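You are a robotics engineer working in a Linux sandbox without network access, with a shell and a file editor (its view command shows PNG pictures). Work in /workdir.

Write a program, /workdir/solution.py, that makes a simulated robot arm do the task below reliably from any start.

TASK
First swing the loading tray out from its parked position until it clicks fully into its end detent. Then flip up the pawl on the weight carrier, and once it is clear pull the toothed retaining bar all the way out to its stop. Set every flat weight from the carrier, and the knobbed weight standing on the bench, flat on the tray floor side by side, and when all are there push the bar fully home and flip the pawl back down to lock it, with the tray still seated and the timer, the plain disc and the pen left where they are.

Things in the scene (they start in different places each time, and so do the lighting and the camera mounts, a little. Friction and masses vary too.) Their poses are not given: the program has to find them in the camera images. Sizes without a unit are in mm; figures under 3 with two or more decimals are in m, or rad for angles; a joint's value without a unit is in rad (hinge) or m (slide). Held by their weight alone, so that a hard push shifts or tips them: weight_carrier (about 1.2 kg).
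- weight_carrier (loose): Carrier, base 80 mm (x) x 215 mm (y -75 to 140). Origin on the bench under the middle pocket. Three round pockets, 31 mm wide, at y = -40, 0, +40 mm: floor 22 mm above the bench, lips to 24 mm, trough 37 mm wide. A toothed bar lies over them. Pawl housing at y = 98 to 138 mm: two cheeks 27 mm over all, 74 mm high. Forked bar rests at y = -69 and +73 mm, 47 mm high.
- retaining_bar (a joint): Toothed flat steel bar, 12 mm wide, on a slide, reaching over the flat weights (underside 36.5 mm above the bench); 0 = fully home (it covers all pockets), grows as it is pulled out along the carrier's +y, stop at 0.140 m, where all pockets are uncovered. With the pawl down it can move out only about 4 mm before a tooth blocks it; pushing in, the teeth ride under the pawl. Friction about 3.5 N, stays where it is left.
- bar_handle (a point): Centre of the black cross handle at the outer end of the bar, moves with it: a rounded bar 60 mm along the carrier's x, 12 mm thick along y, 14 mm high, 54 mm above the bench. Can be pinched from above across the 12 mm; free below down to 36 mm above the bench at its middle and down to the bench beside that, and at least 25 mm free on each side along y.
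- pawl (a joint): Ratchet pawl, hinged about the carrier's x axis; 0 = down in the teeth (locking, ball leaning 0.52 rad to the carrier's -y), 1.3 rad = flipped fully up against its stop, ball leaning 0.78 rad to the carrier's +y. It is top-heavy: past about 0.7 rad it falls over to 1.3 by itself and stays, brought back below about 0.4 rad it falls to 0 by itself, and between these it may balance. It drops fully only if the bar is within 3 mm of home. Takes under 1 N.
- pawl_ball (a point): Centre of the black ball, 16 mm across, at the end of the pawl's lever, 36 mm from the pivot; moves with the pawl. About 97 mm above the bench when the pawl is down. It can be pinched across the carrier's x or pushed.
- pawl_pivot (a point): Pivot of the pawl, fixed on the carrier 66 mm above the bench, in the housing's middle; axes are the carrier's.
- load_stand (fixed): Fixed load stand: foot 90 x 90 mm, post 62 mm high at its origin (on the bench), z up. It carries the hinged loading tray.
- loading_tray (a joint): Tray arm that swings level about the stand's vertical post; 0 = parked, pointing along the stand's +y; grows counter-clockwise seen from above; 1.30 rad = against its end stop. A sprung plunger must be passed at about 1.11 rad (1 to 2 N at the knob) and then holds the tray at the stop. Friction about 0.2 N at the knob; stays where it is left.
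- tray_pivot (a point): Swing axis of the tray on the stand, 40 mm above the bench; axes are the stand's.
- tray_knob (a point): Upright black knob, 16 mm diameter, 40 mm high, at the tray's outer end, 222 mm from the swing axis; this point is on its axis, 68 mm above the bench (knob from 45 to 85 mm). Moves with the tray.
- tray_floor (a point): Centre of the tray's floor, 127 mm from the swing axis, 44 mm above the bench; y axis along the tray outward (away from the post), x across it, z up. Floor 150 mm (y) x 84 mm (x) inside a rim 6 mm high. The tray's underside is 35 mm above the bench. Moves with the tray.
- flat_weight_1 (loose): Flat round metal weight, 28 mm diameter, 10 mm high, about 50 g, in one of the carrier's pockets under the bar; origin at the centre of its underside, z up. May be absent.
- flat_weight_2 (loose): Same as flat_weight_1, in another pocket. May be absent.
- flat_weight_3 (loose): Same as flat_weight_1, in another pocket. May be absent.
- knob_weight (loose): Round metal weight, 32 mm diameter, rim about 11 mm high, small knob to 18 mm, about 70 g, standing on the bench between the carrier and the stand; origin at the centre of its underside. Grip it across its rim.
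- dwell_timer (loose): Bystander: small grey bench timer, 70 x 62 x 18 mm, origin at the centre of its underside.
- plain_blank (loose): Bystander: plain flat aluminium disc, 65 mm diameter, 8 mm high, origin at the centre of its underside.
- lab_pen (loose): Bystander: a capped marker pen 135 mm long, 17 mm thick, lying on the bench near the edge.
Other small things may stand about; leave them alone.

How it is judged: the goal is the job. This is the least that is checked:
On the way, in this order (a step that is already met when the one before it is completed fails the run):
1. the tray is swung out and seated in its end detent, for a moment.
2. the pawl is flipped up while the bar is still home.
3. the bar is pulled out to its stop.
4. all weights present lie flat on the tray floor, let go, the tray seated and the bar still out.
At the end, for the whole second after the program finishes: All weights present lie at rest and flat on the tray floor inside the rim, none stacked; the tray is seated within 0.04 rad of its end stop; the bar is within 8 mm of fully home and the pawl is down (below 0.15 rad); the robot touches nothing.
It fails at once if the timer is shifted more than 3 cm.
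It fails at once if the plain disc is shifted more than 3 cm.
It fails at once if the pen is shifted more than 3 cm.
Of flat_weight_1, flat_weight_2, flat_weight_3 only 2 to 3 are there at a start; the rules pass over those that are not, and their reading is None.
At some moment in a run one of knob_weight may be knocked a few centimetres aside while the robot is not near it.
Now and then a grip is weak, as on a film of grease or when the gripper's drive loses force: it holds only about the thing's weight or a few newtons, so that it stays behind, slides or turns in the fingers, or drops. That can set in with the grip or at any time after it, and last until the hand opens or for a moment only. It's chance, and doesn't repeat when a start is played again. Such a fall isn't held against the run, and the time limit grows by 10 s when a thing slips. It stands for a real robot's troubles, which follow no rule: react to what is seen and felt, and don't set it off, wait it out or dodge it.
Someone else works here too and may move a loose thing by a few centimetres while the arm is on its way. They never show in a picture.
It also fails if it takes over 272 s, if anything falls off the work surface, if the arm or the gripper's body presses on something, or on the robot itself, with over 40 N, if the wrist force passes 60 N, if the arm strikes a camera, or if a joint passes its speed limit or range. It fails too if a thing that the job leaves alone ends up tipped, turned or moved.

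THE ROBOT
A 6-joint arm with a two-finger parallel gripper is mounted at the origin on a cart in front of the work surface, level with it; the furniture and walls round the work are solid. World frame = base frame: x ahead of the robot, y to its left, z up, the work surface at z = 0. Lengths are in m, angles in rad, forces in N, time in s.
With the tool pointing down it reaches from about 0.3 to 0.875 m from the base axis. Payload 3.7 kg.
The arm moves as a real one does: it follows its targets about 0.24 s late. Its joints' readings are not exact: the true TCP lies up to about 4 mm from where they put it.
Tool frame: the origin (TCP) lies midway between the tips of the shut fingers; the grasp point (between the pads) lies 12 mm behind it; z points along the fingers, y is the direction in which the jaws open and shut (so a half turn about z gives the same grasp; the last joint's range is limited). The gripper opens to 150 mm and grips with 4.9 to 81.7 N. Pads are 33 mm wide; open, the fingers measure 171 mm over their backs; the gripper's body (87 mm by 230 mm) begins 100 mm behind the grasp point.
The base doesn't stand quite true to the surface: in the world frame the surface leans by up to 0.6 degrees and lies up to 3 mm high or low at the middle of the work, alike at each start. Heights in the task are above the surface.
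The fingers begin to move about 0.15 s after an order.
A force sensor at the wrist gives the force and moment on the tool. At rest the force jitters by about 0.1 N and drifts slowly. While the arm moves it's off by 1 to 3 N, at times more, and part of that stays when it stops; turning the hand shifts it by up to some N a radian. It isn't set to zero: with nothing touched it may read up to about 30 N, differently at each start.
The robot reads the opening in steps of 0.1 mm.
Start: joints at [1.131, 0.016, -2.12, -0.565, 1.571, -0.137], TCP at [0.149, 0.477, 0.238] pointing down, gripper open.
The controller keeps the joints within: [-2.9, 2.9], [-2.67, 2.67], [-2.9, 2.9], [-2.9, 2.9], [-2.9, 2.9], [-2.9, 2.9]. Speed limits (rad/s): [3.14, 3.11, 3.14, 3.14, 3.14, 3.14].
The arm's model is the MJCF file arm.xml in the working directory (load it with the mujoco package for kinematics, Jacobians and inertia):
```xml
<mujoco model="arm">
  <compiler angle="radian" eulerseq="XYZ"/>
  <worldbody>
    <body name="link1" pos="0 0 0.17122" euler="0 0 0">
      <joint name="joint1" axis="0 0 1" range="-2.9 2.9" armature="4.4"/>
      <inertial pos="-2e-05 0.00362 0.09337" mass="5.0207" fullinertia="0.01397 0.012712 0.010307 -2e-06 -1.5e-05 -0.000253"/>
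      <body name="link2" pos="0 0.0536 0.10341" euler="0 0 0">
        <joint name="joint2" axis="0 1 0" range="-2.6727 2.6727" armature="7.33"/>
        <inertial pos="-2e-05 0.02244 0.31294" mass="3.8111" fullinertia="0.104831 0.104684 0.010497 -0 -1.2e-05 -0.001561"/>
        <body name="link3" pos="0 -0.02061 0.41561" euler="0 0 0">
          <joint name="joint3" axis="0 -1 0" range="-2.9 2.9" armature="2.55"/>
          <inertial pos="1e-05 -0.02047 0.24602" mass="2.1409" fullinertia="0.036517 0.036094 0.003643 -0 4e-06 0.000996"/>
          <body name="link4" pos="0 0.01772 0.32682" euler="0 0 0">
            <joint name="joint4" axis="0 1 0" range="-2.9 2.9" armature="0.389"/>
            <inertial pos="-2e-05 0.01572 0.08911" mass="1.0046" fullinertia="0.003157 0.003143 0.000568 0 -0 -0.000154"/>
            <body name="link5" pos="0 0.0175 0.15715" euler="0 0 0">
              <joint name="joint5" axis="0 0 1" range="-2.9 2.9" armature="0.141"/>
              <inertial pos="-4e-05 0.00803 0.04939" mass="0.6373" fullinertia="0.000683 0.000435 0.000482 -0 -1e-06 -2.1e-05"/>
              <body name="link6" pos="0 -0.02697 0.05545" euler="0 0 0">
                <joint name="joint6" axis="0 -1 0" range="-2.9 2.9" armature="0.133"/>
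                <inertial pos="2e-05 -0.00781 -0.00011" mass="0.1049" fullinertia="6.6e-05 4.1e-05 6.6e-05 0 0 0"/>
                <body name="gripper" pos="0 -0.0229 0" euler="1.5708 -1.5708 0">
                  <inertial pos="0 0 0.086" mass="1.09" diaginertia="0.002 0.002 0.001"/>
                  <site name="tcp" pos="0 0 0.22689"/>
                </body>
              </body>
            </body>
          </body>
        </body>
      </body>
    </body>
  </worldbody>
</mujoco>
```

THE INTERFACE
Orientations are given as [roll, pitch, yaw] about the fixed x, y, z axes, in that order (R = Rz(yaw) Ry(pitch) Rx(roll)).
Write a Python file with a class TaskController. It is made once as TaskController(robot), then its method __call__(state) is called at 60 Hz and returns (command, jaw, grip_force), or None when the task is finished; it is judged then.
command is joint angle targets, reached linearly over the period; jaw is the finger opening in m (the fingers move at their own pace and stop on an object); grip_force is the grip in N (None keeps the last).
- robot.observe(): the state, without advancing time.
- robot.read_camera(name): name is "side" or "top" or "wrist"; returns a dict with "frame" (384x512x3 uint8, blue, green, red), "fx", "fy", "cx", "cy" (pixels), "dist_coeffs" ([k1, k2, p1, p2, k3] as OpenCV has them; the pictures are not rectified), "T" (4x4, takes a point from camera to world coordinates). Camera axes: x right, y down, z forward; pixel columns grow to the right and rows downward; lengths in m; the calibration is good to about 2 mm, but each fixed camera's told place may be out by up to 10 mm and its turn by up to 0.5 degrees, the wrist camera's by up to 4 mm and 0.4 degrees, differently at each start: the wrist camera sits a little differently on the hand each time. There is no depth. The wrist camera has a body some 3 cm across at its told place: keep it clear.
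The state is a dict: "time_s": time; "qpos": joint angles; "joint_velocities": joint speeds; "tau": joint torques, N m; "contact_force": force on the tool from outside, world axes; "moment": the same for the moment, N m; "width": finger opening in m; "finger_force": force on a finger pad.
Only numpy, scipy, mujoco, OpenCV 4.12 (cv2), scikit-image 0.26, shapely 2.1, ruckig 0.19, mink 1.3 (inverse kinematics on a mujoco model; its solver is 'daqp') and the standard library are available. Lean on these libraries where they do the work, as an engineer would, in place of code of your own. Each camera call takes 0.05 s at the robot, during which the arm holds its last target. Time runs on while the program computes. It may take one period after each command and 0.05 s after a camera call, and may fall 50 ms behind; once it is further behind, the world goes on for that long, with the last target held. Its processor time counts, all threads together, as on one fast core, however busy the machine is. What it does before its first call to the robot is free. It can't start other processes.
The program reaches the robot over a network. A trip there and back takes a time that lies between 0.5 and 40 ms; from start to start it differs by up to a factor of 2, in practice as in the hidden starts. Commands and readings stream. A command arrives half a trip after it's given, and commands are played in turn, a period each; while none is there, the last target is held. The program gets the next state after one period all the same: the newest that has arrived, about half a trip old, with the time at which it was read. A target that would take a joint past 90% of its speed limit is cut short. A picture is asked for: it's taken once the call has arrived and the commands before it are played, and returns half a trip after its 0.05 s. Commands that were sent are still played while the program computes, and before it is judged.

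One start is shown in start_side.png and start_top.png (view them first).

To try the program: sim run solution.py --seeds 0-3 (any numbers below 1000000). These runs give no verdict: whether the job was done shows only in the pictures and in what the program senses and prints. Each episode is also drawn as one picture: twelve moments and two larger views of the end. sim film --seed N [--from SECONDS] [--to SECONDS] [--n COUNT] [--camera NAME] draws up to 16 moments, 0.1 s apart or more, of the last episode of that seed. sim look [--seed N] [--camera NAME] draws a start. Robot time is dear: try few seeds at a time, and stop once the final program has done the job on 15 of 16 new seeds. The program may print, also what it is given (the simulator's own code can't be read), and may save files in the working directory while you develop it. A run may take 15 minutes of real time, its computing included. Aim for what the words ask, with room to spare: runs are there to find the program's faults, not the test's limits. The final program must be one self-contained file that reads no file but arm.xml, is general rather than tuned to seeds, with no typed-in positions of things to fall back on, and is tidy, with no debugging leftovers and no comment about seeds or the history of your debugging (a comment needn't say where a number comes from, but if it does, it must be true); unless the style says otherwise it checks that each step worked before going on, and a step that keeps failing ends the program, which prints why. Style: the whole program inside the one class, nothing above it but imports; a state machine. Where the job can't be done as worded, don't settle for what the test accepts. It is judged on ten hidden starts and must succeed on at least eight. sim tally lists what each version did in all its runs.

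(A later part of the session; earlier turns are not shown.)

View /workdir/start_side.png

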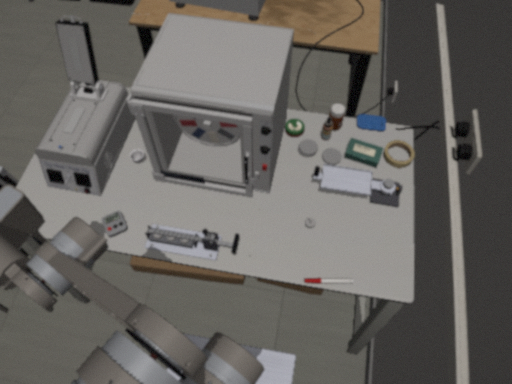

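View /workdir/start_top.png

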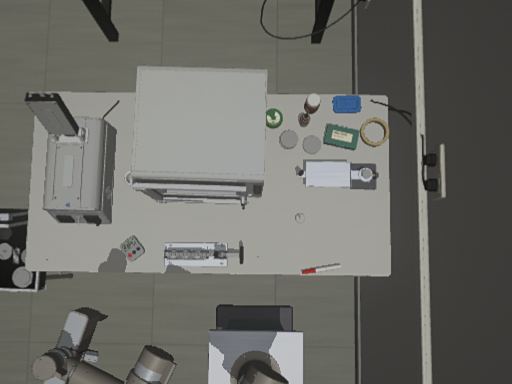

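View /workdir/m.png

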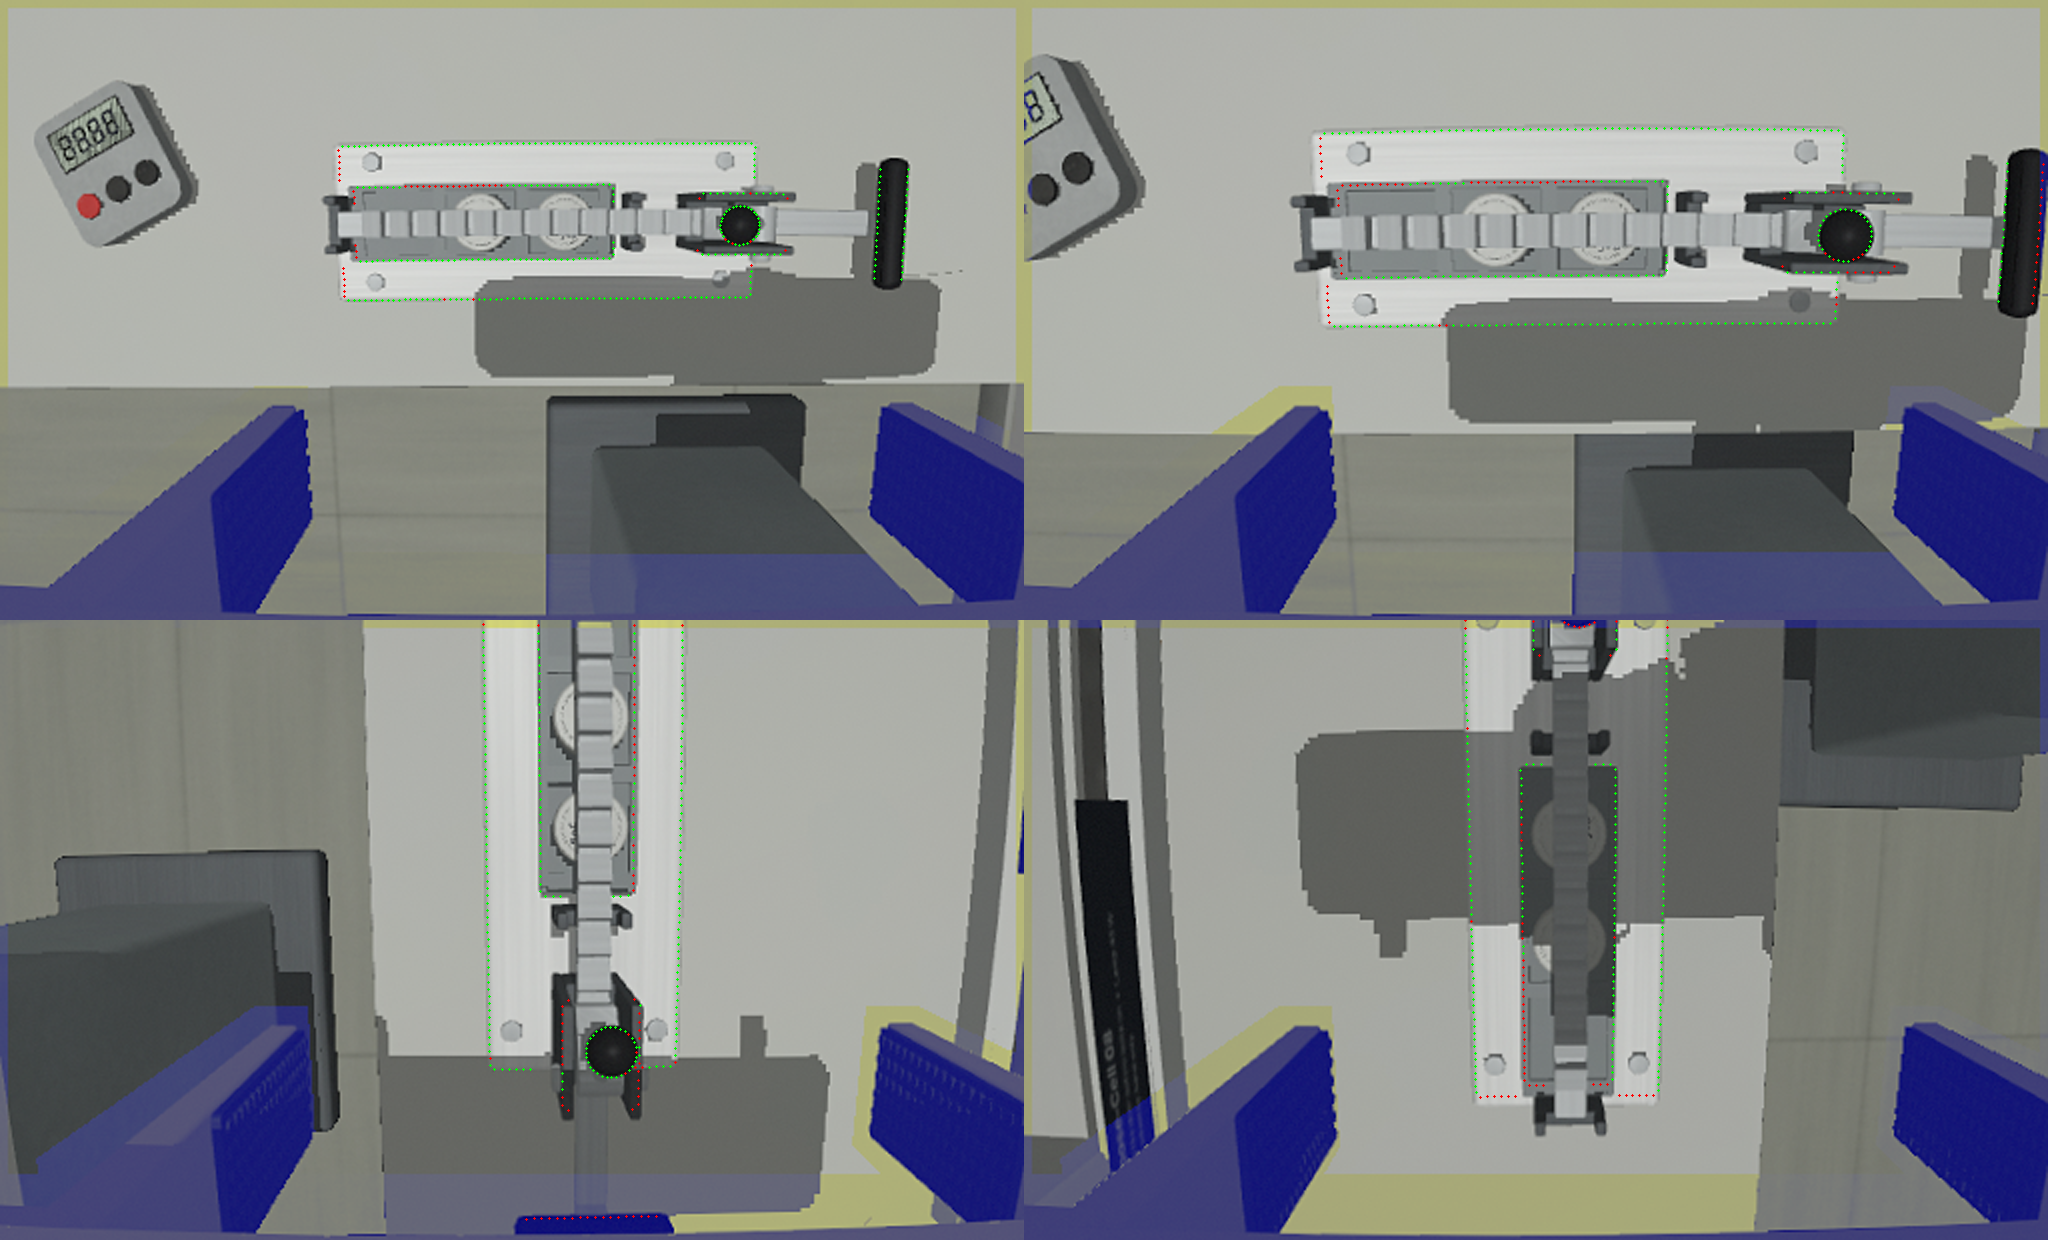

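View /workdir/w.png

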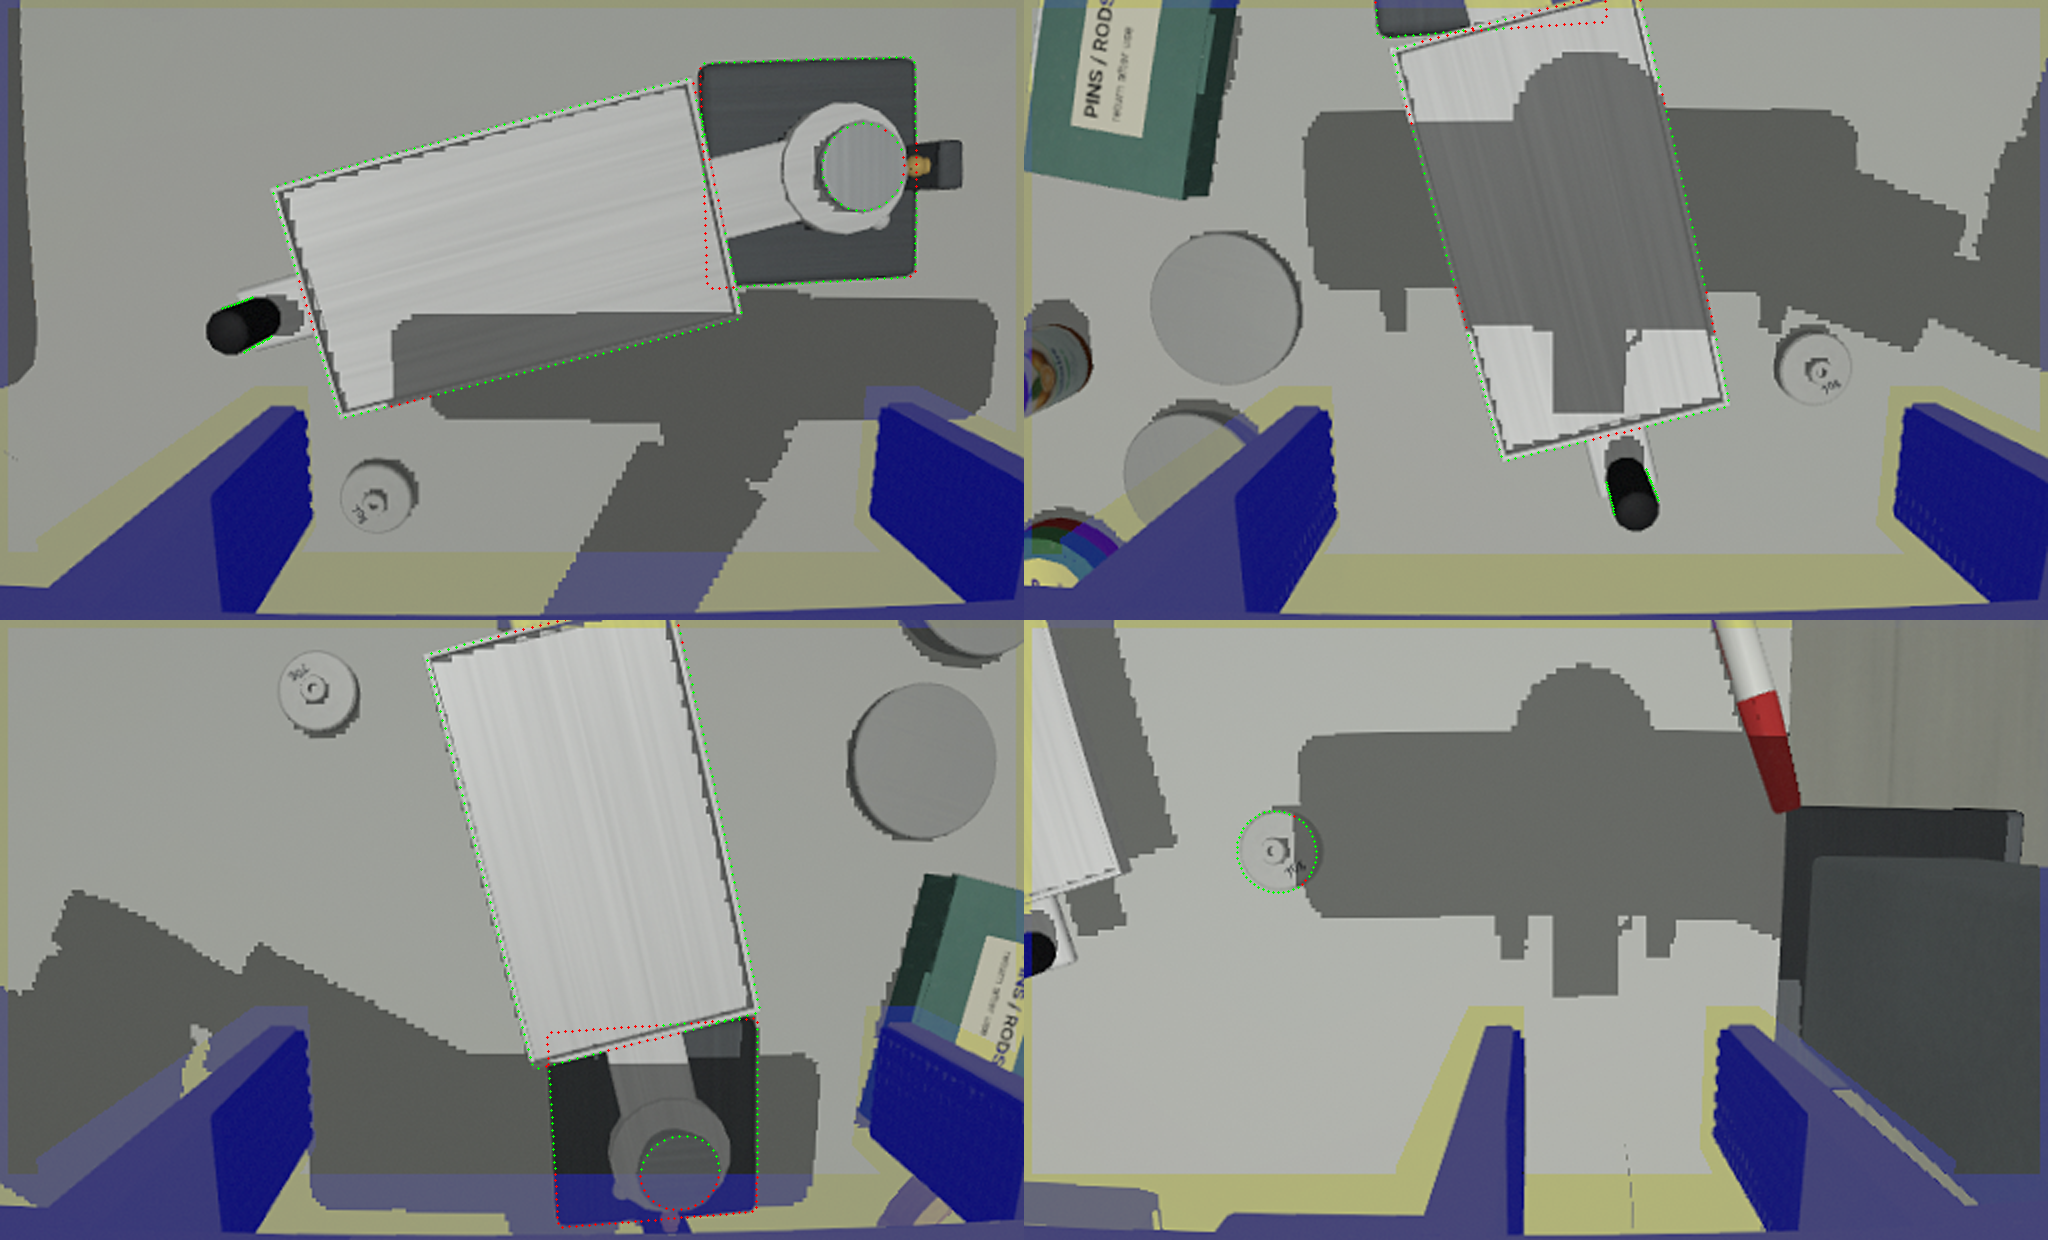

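```bash
cd /workdir; sed -n '1,/^    return im/p' cal.py > cal2.py; cat >> cal2.py <<'E'
V=[S[k] for k in('c0','c1','c2','c3')]
names='bz bw b0 b1 tw t0 t1 cw hr'.split()
def shp(p,eye):
    bz,bw,b0,b1,tw,t0,t1,cw,hr=p[8:]
    base=t._rectangle(-.04,.04,-.075,.14,bz,0);base=base[abs(base[:,0])>.02];base[:,0]*=bw/.04;base[:,1]=np.interp(base[:,1],[-.075,.14],[b0,b1])
    tr=t._rectangle(-.0185,.0185,-.064,.064,.024,1);tr=tr[abs(tr[:,0])>.008];tr[:,0]*=tw/.0185;tr[:,1]=np.interp(tr[:,1],[-.064,.064],[t0,t1])
    ch=t._rectangle(-0.0135, 0.0135, 0.098, 0.138, 0.074, 1);ch=ch[abs(ch[:,0])>.01];ch[:,0]*=cw/.0135
    y=.187+p[6]
    return np.vstack([base,tr,ch,t._ball_shape(p,eye),t._black_rod((-0.028, y, .054), (0.028, y, .054), hr, eye)])
p=np.r_[.4278,.2335,.0016,0,0,-3.133,0,0,.005,.04,-.075,.14,.0185,-.066,.062,.0135,.006]
for i in range(4):
    p,t.mount,s=t._fit(V,shp,p,[.005,.005,0,.003,.003,.03,.004,0, .005,.002,0,0,.002,.003,.003,.002,.001],[.003,.003,.003,.005,.005,.005]);print(p[:8],dict(zip(names,(p[8:]*1000).round(1).tolist())),t.mount,s)
ims=[draw(v,[(shp,p)]) for v in V]
cv2.imwrite('m.png',np.vstack([np.hstack(ims[i:i+2]) for i in (0,2)]))
print(S['c1']['frame'][55:100,250].T);print(S['c1']['frame'][130:170,190].T);print(S['c1']['frame'][82,135:155].T);print(S['c1']['frame'][82,400:420].T)
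E
python3 cal2.py
```

View /workdir/m.png

```text
[ 0.4279  0.2311  0.0016  0.0004 -0.0054 -3.1346 -0.0037  0.    ] {'bz': 11.4, 'bw': 37.6, 'b0': -75.0, 'b1': 140.0, 'tw': 18.2, 't0': -67.4, 't1': 60.1, 'cw': 13.3, 'hr': 6.7} [ 0.0016  0.0001  0.0032 -0.0012 -0.0009  0.0016] 0.8435114503816794
[ 0.4279  0.2308  0.0016  0.0011 -0.0074 -3.1364 -0.0039  0.    ] {'bz': 12.8, 'bw': 37.4, 'b0': -75.0, 'b1': 140.0, 'tw': 18.2, 't0': -67.7, 't1': 59.9, 'cw': 13.3, 'hr': 6.7} [ 0.0018  0.0003  0.003  -0.001  -0.0015  0.0031] 0.8435114503816794
[ 0.4279  0.2307  0.0016  0.0017 -0.0081 -3.1379 -0.0041  0.    ] {'bz': 12.9, 'bw': 37.4, 'b0': -75.0, 'b1': 140.0, 'tw': 18.2, 't0': -67.8, 't1': 59.8, 'cw': 13.3, 'hr': 6.7} [ 0.0019  0.0004  0.003  -0.0007 -0.0016  0.0046] 0.8396946564885496
[ 0.4279  0.2307  0.0016  0.0021 -0.0083 -3.1393 -0.0041  0.    ] {'bz': 12.9, 'bw': 37.4, 'b0': -75.0, 'b1': 140.0, 'tw': 18.2, 't0': -67.8, 't1': 59.8, 'cw': 13.3, 'hr': 6.7} [ 0.0019  0.0004  0.0031 -0.0005 -0.0017  0.006 ] 0.8435114503816794
[[173 173 173 173 173 173 174 165 160 178 190 207 208 207 206 205 203 203 204 206 206 206 204 207 209 206 207 208 208 207 208 207 207 209 176 129 138 139 118 126 136
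  135 136 136 126]
 [180 180 179 180 179 180 180 171 163 179 193 210 211 210 209 207 206 206 207 208 210 209 207 210 211 208 209 210 210 210 210 210 210 212 178 129 137 138 117 126 135
  134 135 135 126]
 [178 177 177 178 177 177 178 169 162 178 191 208 209 208 208 206 204 204 205 207 208 207 205 208 210 207 209 209 209 208 209 208 208 210 176 124 132 133 113 121 130
  130 130 131 121]]
[[136 136 137 136 138 117 140 139 136 165 209 205 207 208 208 211 212 213 212 208 207 209 210 207 209 210 206 207 207 209 210 201 182 157 175 175 175 175 174 175]
 [135 136 137 136 138 117 139 138 136 166 212 208 209 210 210 213 215 215 213 210 210 212 212 210 211 213 209 209 209 212 213 204 184 159 181 181 181 180 180 181]
 [130 131 131 131 132 112 134 133 130 162 211 207 209 210 208 212 212 213 212 208 208 210 210 208 210 211 208 207 208 210 211 202 182 157 179 179 178 179 178 178]]
[[174 174 175 175 174 175 175 175 162 180 199 209 210 210 210 210 209 210 209 210]
 [179 179 180 180 179 179 180 180 167 184 202 212 213 213 212 213 212 213 212 213]
 [178 178 179 179 178 178 178 178 165 182 200 210 211 211 211 211 211 211 211 211]]
[[201 201 201 201 201 201 201 201 200 182 163 172 172 172 172 171 171 172 172 171]
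 [204 204 203 204 204 204 204 203 202 185 166 179 179 178 179 178 178 178 179 178]
 [201 202 201 202 202 202 202 202 201 183 164 178 177 177 178 176 177 177 177 176]]
```

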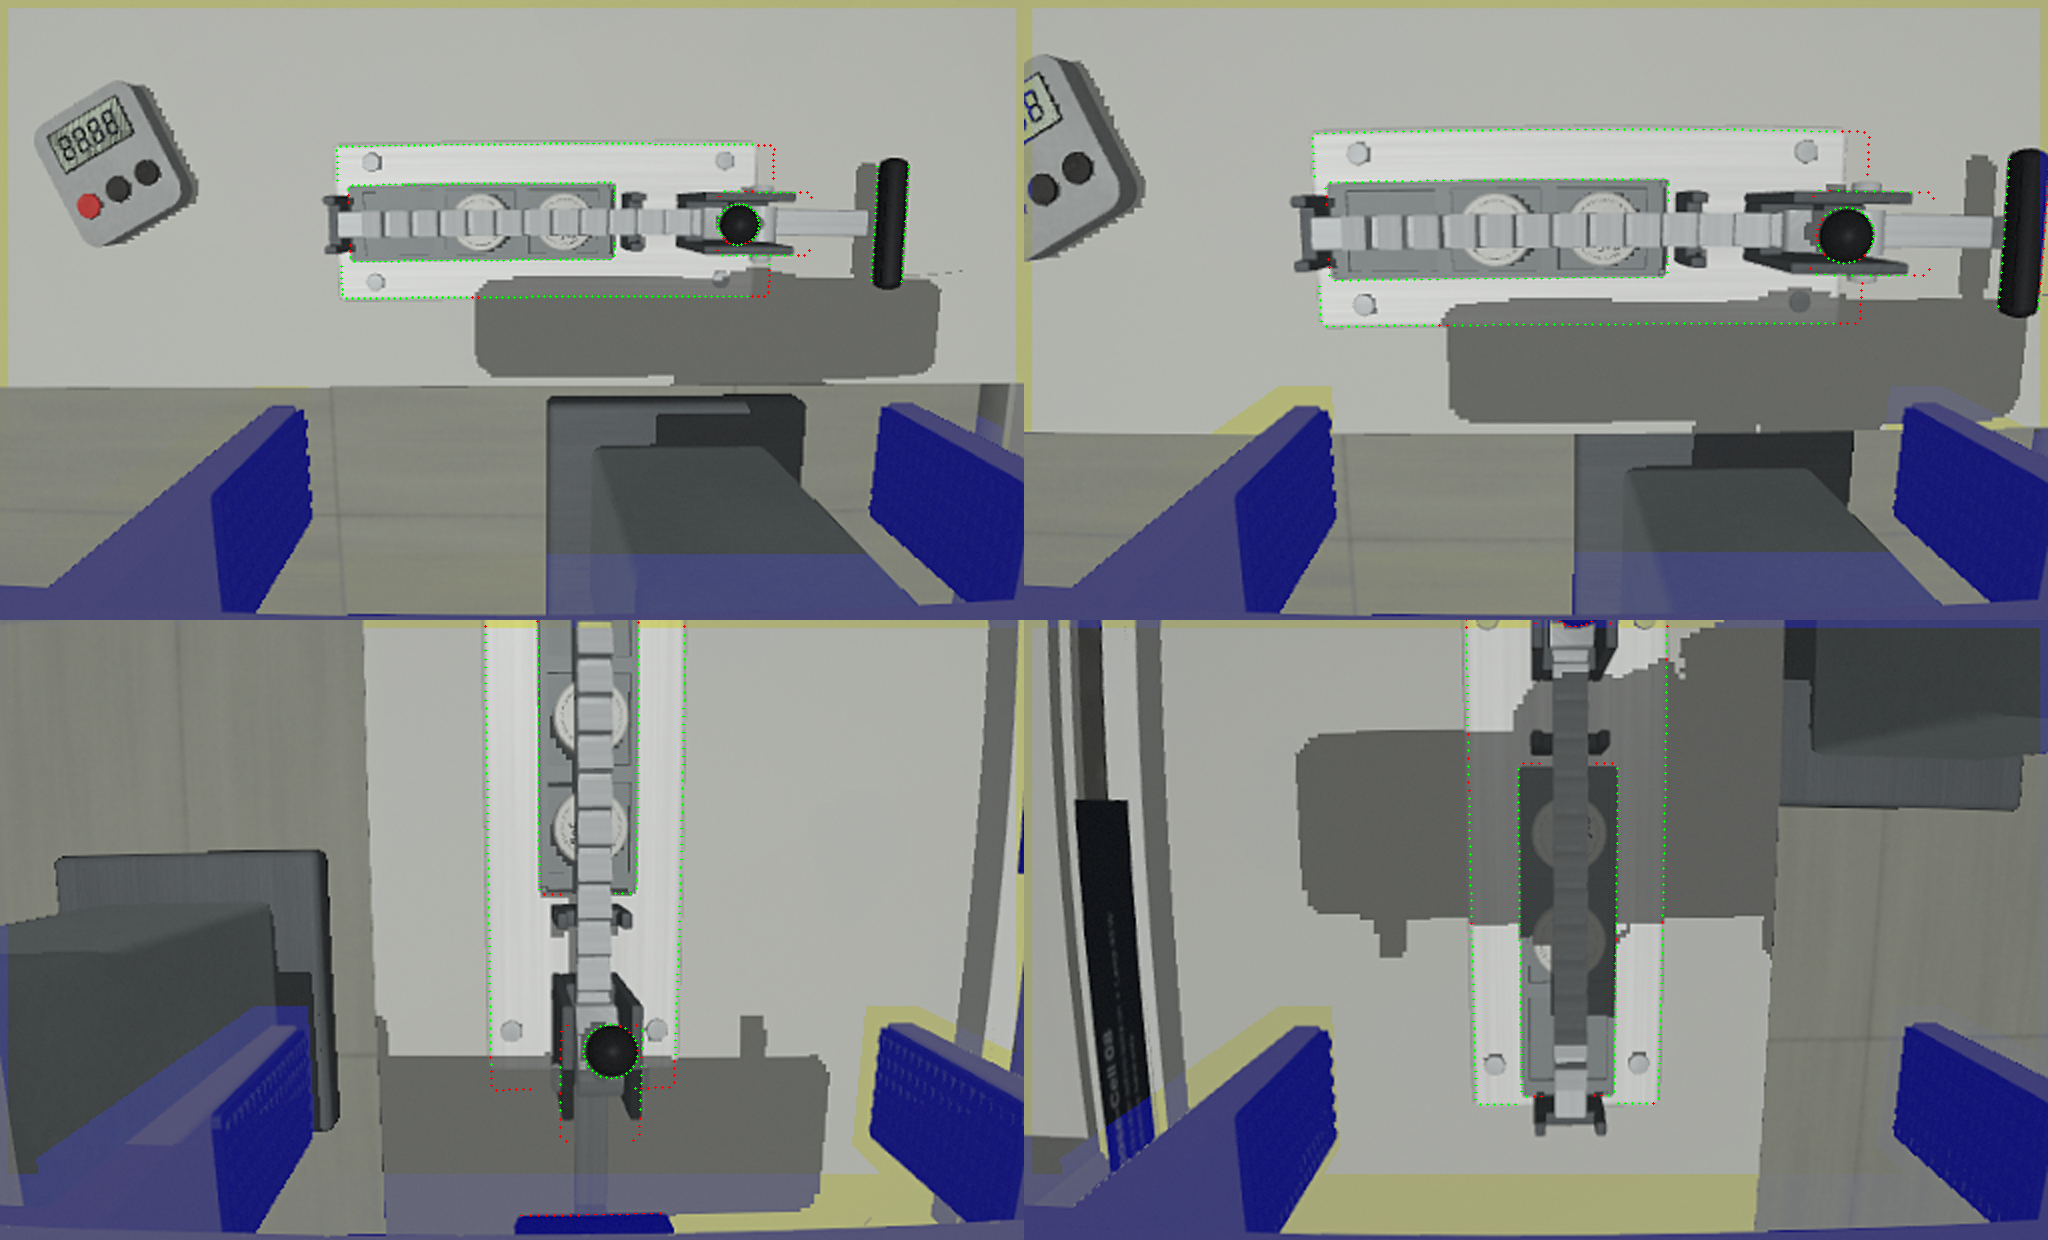

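```bash
cd /workdir; sed -n '1,/^    return im/p' cal.py > cal2.py; cat >> cal2.py <<'E'
V=[S[k] for k in('c0','c1','c2','c3')]
names='bz inset tw t1 cw hr c1 piv bx by0 by1 boz br'.split()
def shp(p,eye):
    bz,ins,tw,t1,cw,hr,c1,piv,bx,by0,by1,boz,br=p[8:]
    base=t._rectangle(-.04,.04,-.075,.14,bz,-1);base=base[abs(base[:,0])>.02];base[:,0]*=1-ins/.04;base[:,1]=np.interp(base[:,1],[-.075,.14],[-.075+ins,.14-ins])
    tr=t._rectangle(-.0185,.0185,-.064,.064,.024,1);tr=tr[abs(tr[:,0])>.008];tr[:,0]*=tw/.0185;tr[:,1]*=t1/.064
    n=np.c_[tr[:,4],-tr[:,3]];tr[((eye[:2]-tr[:,:2])*n).sum(1)>0,2]=bz
    ch=t._rectangle(-0.0135, 0.0135, 0.098, 0.138, 0.074, 1);ch=ch[abs(ch[:,0])>.01];ch[:,0]*=cw/.0135;ch[:,1]+=c1-.138
    y=.187+p[6];b=t._ball_shape(p,eye);b[:,1]+=piv-.118
    bo=[t._circle((sx*bx,yy,boz),br,1,count=16) for sx in(-1,1) for yy in (by0,by1)]
    return np.vstack([base,tr,ch,b,t._black_rod((-0.028, y, .054), (0.028, y, .054), hr, eye),*bo])
f0=V[0]['fx']
for fs in (.98,.99,1.01,1):
  for v in V: v['fx']=v['fy']=f0*fs
  t.mount=np.array([.0016,0,0,0,0,0])
  p=np.r_[.4278,.2345,.0016,0,0,-3.133,0,0,.008,.002,.0185,.064,.0135,.0065,.137,.122,.029,-.055,.12,.01,.0045]
  for i in range(3):
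    p,t.mount,s=t._fit(V,shp,p,[.005,.005,0,.003,.003,.03,.004,0, .005,.002,.002,.003,.002,.001,.004,.004,.003,.003,.003,.005,.001],[.003,.003,.005,.005,.005,.005])
  print(fs,p[:8],dict(zip(names,(p[8:]*1000).round(1).tolist())),t.mount,s)
ims=[draw(v,[(shp,p)]) for v in V]
cv2.imwrite('m.png',np.vstack([np.hstack(ims[i:i+2]) for i in (0,2)]))
E
python3 cal2.py
```

View /workdir/m.png

```text
0.98 [ 0.4284  0.2358  0.0016  0.0085 -0.0075 -3.1436  0.0053  0.    ] {'bz': 10.5, 'inset': 1.3, 'tw': 18.7, 't1': 65.5, 'cw': 13.6, 'hr': 6.8, 'c1': 138.9, 'piv': 125.9, 'bx': 30.2, 'by0': -55.2, 'by1': 122.6, 'boz': 11.9, 'br': 4.9} [ 0.0025 -0.0006  0.0002 -0.0016 -0.0053  0.0102] 0.9152542372881356
0.99 [ 0.4284  0.2357  0.0016  0.009  -0.0073 -3.1445  0.0043  0.    ] {'bz': 9.5, 'inset': 1.4, 'tw': 18.6, 't1': 65.1, 'cw': 13.6, 'hr': 6.7, 'c1': 138.4, 'piv': 125.5, 'bx': 30.1, 'by0': -54.9, 'by1': 122.1, 'boz': 11.6, 'br': 4.9} [ 0.0024 -0.0006 -0.0016 -0.0019 -0.0031  0.011 ] 0.9220338983050848
1.01 [ 0.4284  0.2355  0.0016  0.0087 -0.0066 -3.1444  0.0026  0.    ] {'bz': 7.4, 'inset': 1.5, 'tw': 18.4, 't1': 64.6, 'cw': 13.5, 'hr': 6.6, 'c1': 137.4, 'piv': 124.9, 'bx': 29.8, 'by0': -54.4, 'by1': 121.4, 'boz': 11.3, 'br': 4.9} [ 0.0023 -0.0008 -0.0055 -0.0026  0.0009  0.0108] 0.9288135593220339
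1 [ 0.4284  0.2356  0.0016  0.0091 -0.007  -3.1445  0.0034  0.    ] {'bz': 8.4, 'inset': 1.4, 'tw': 18.5, 't1': 64.8, 'cw': 13.5, 'hr': 6.7, 'c1': 137.8, 'piv': 125.1, 'bx': 29.9, 'by0': -54.7, 'by1': 121.7, 'boz': 11.3, 'br': 4.9} [ 0.0023 -0.0007 -0.0034 -0.0021 -0.0011  0.0109] 0.9288135593220339
```

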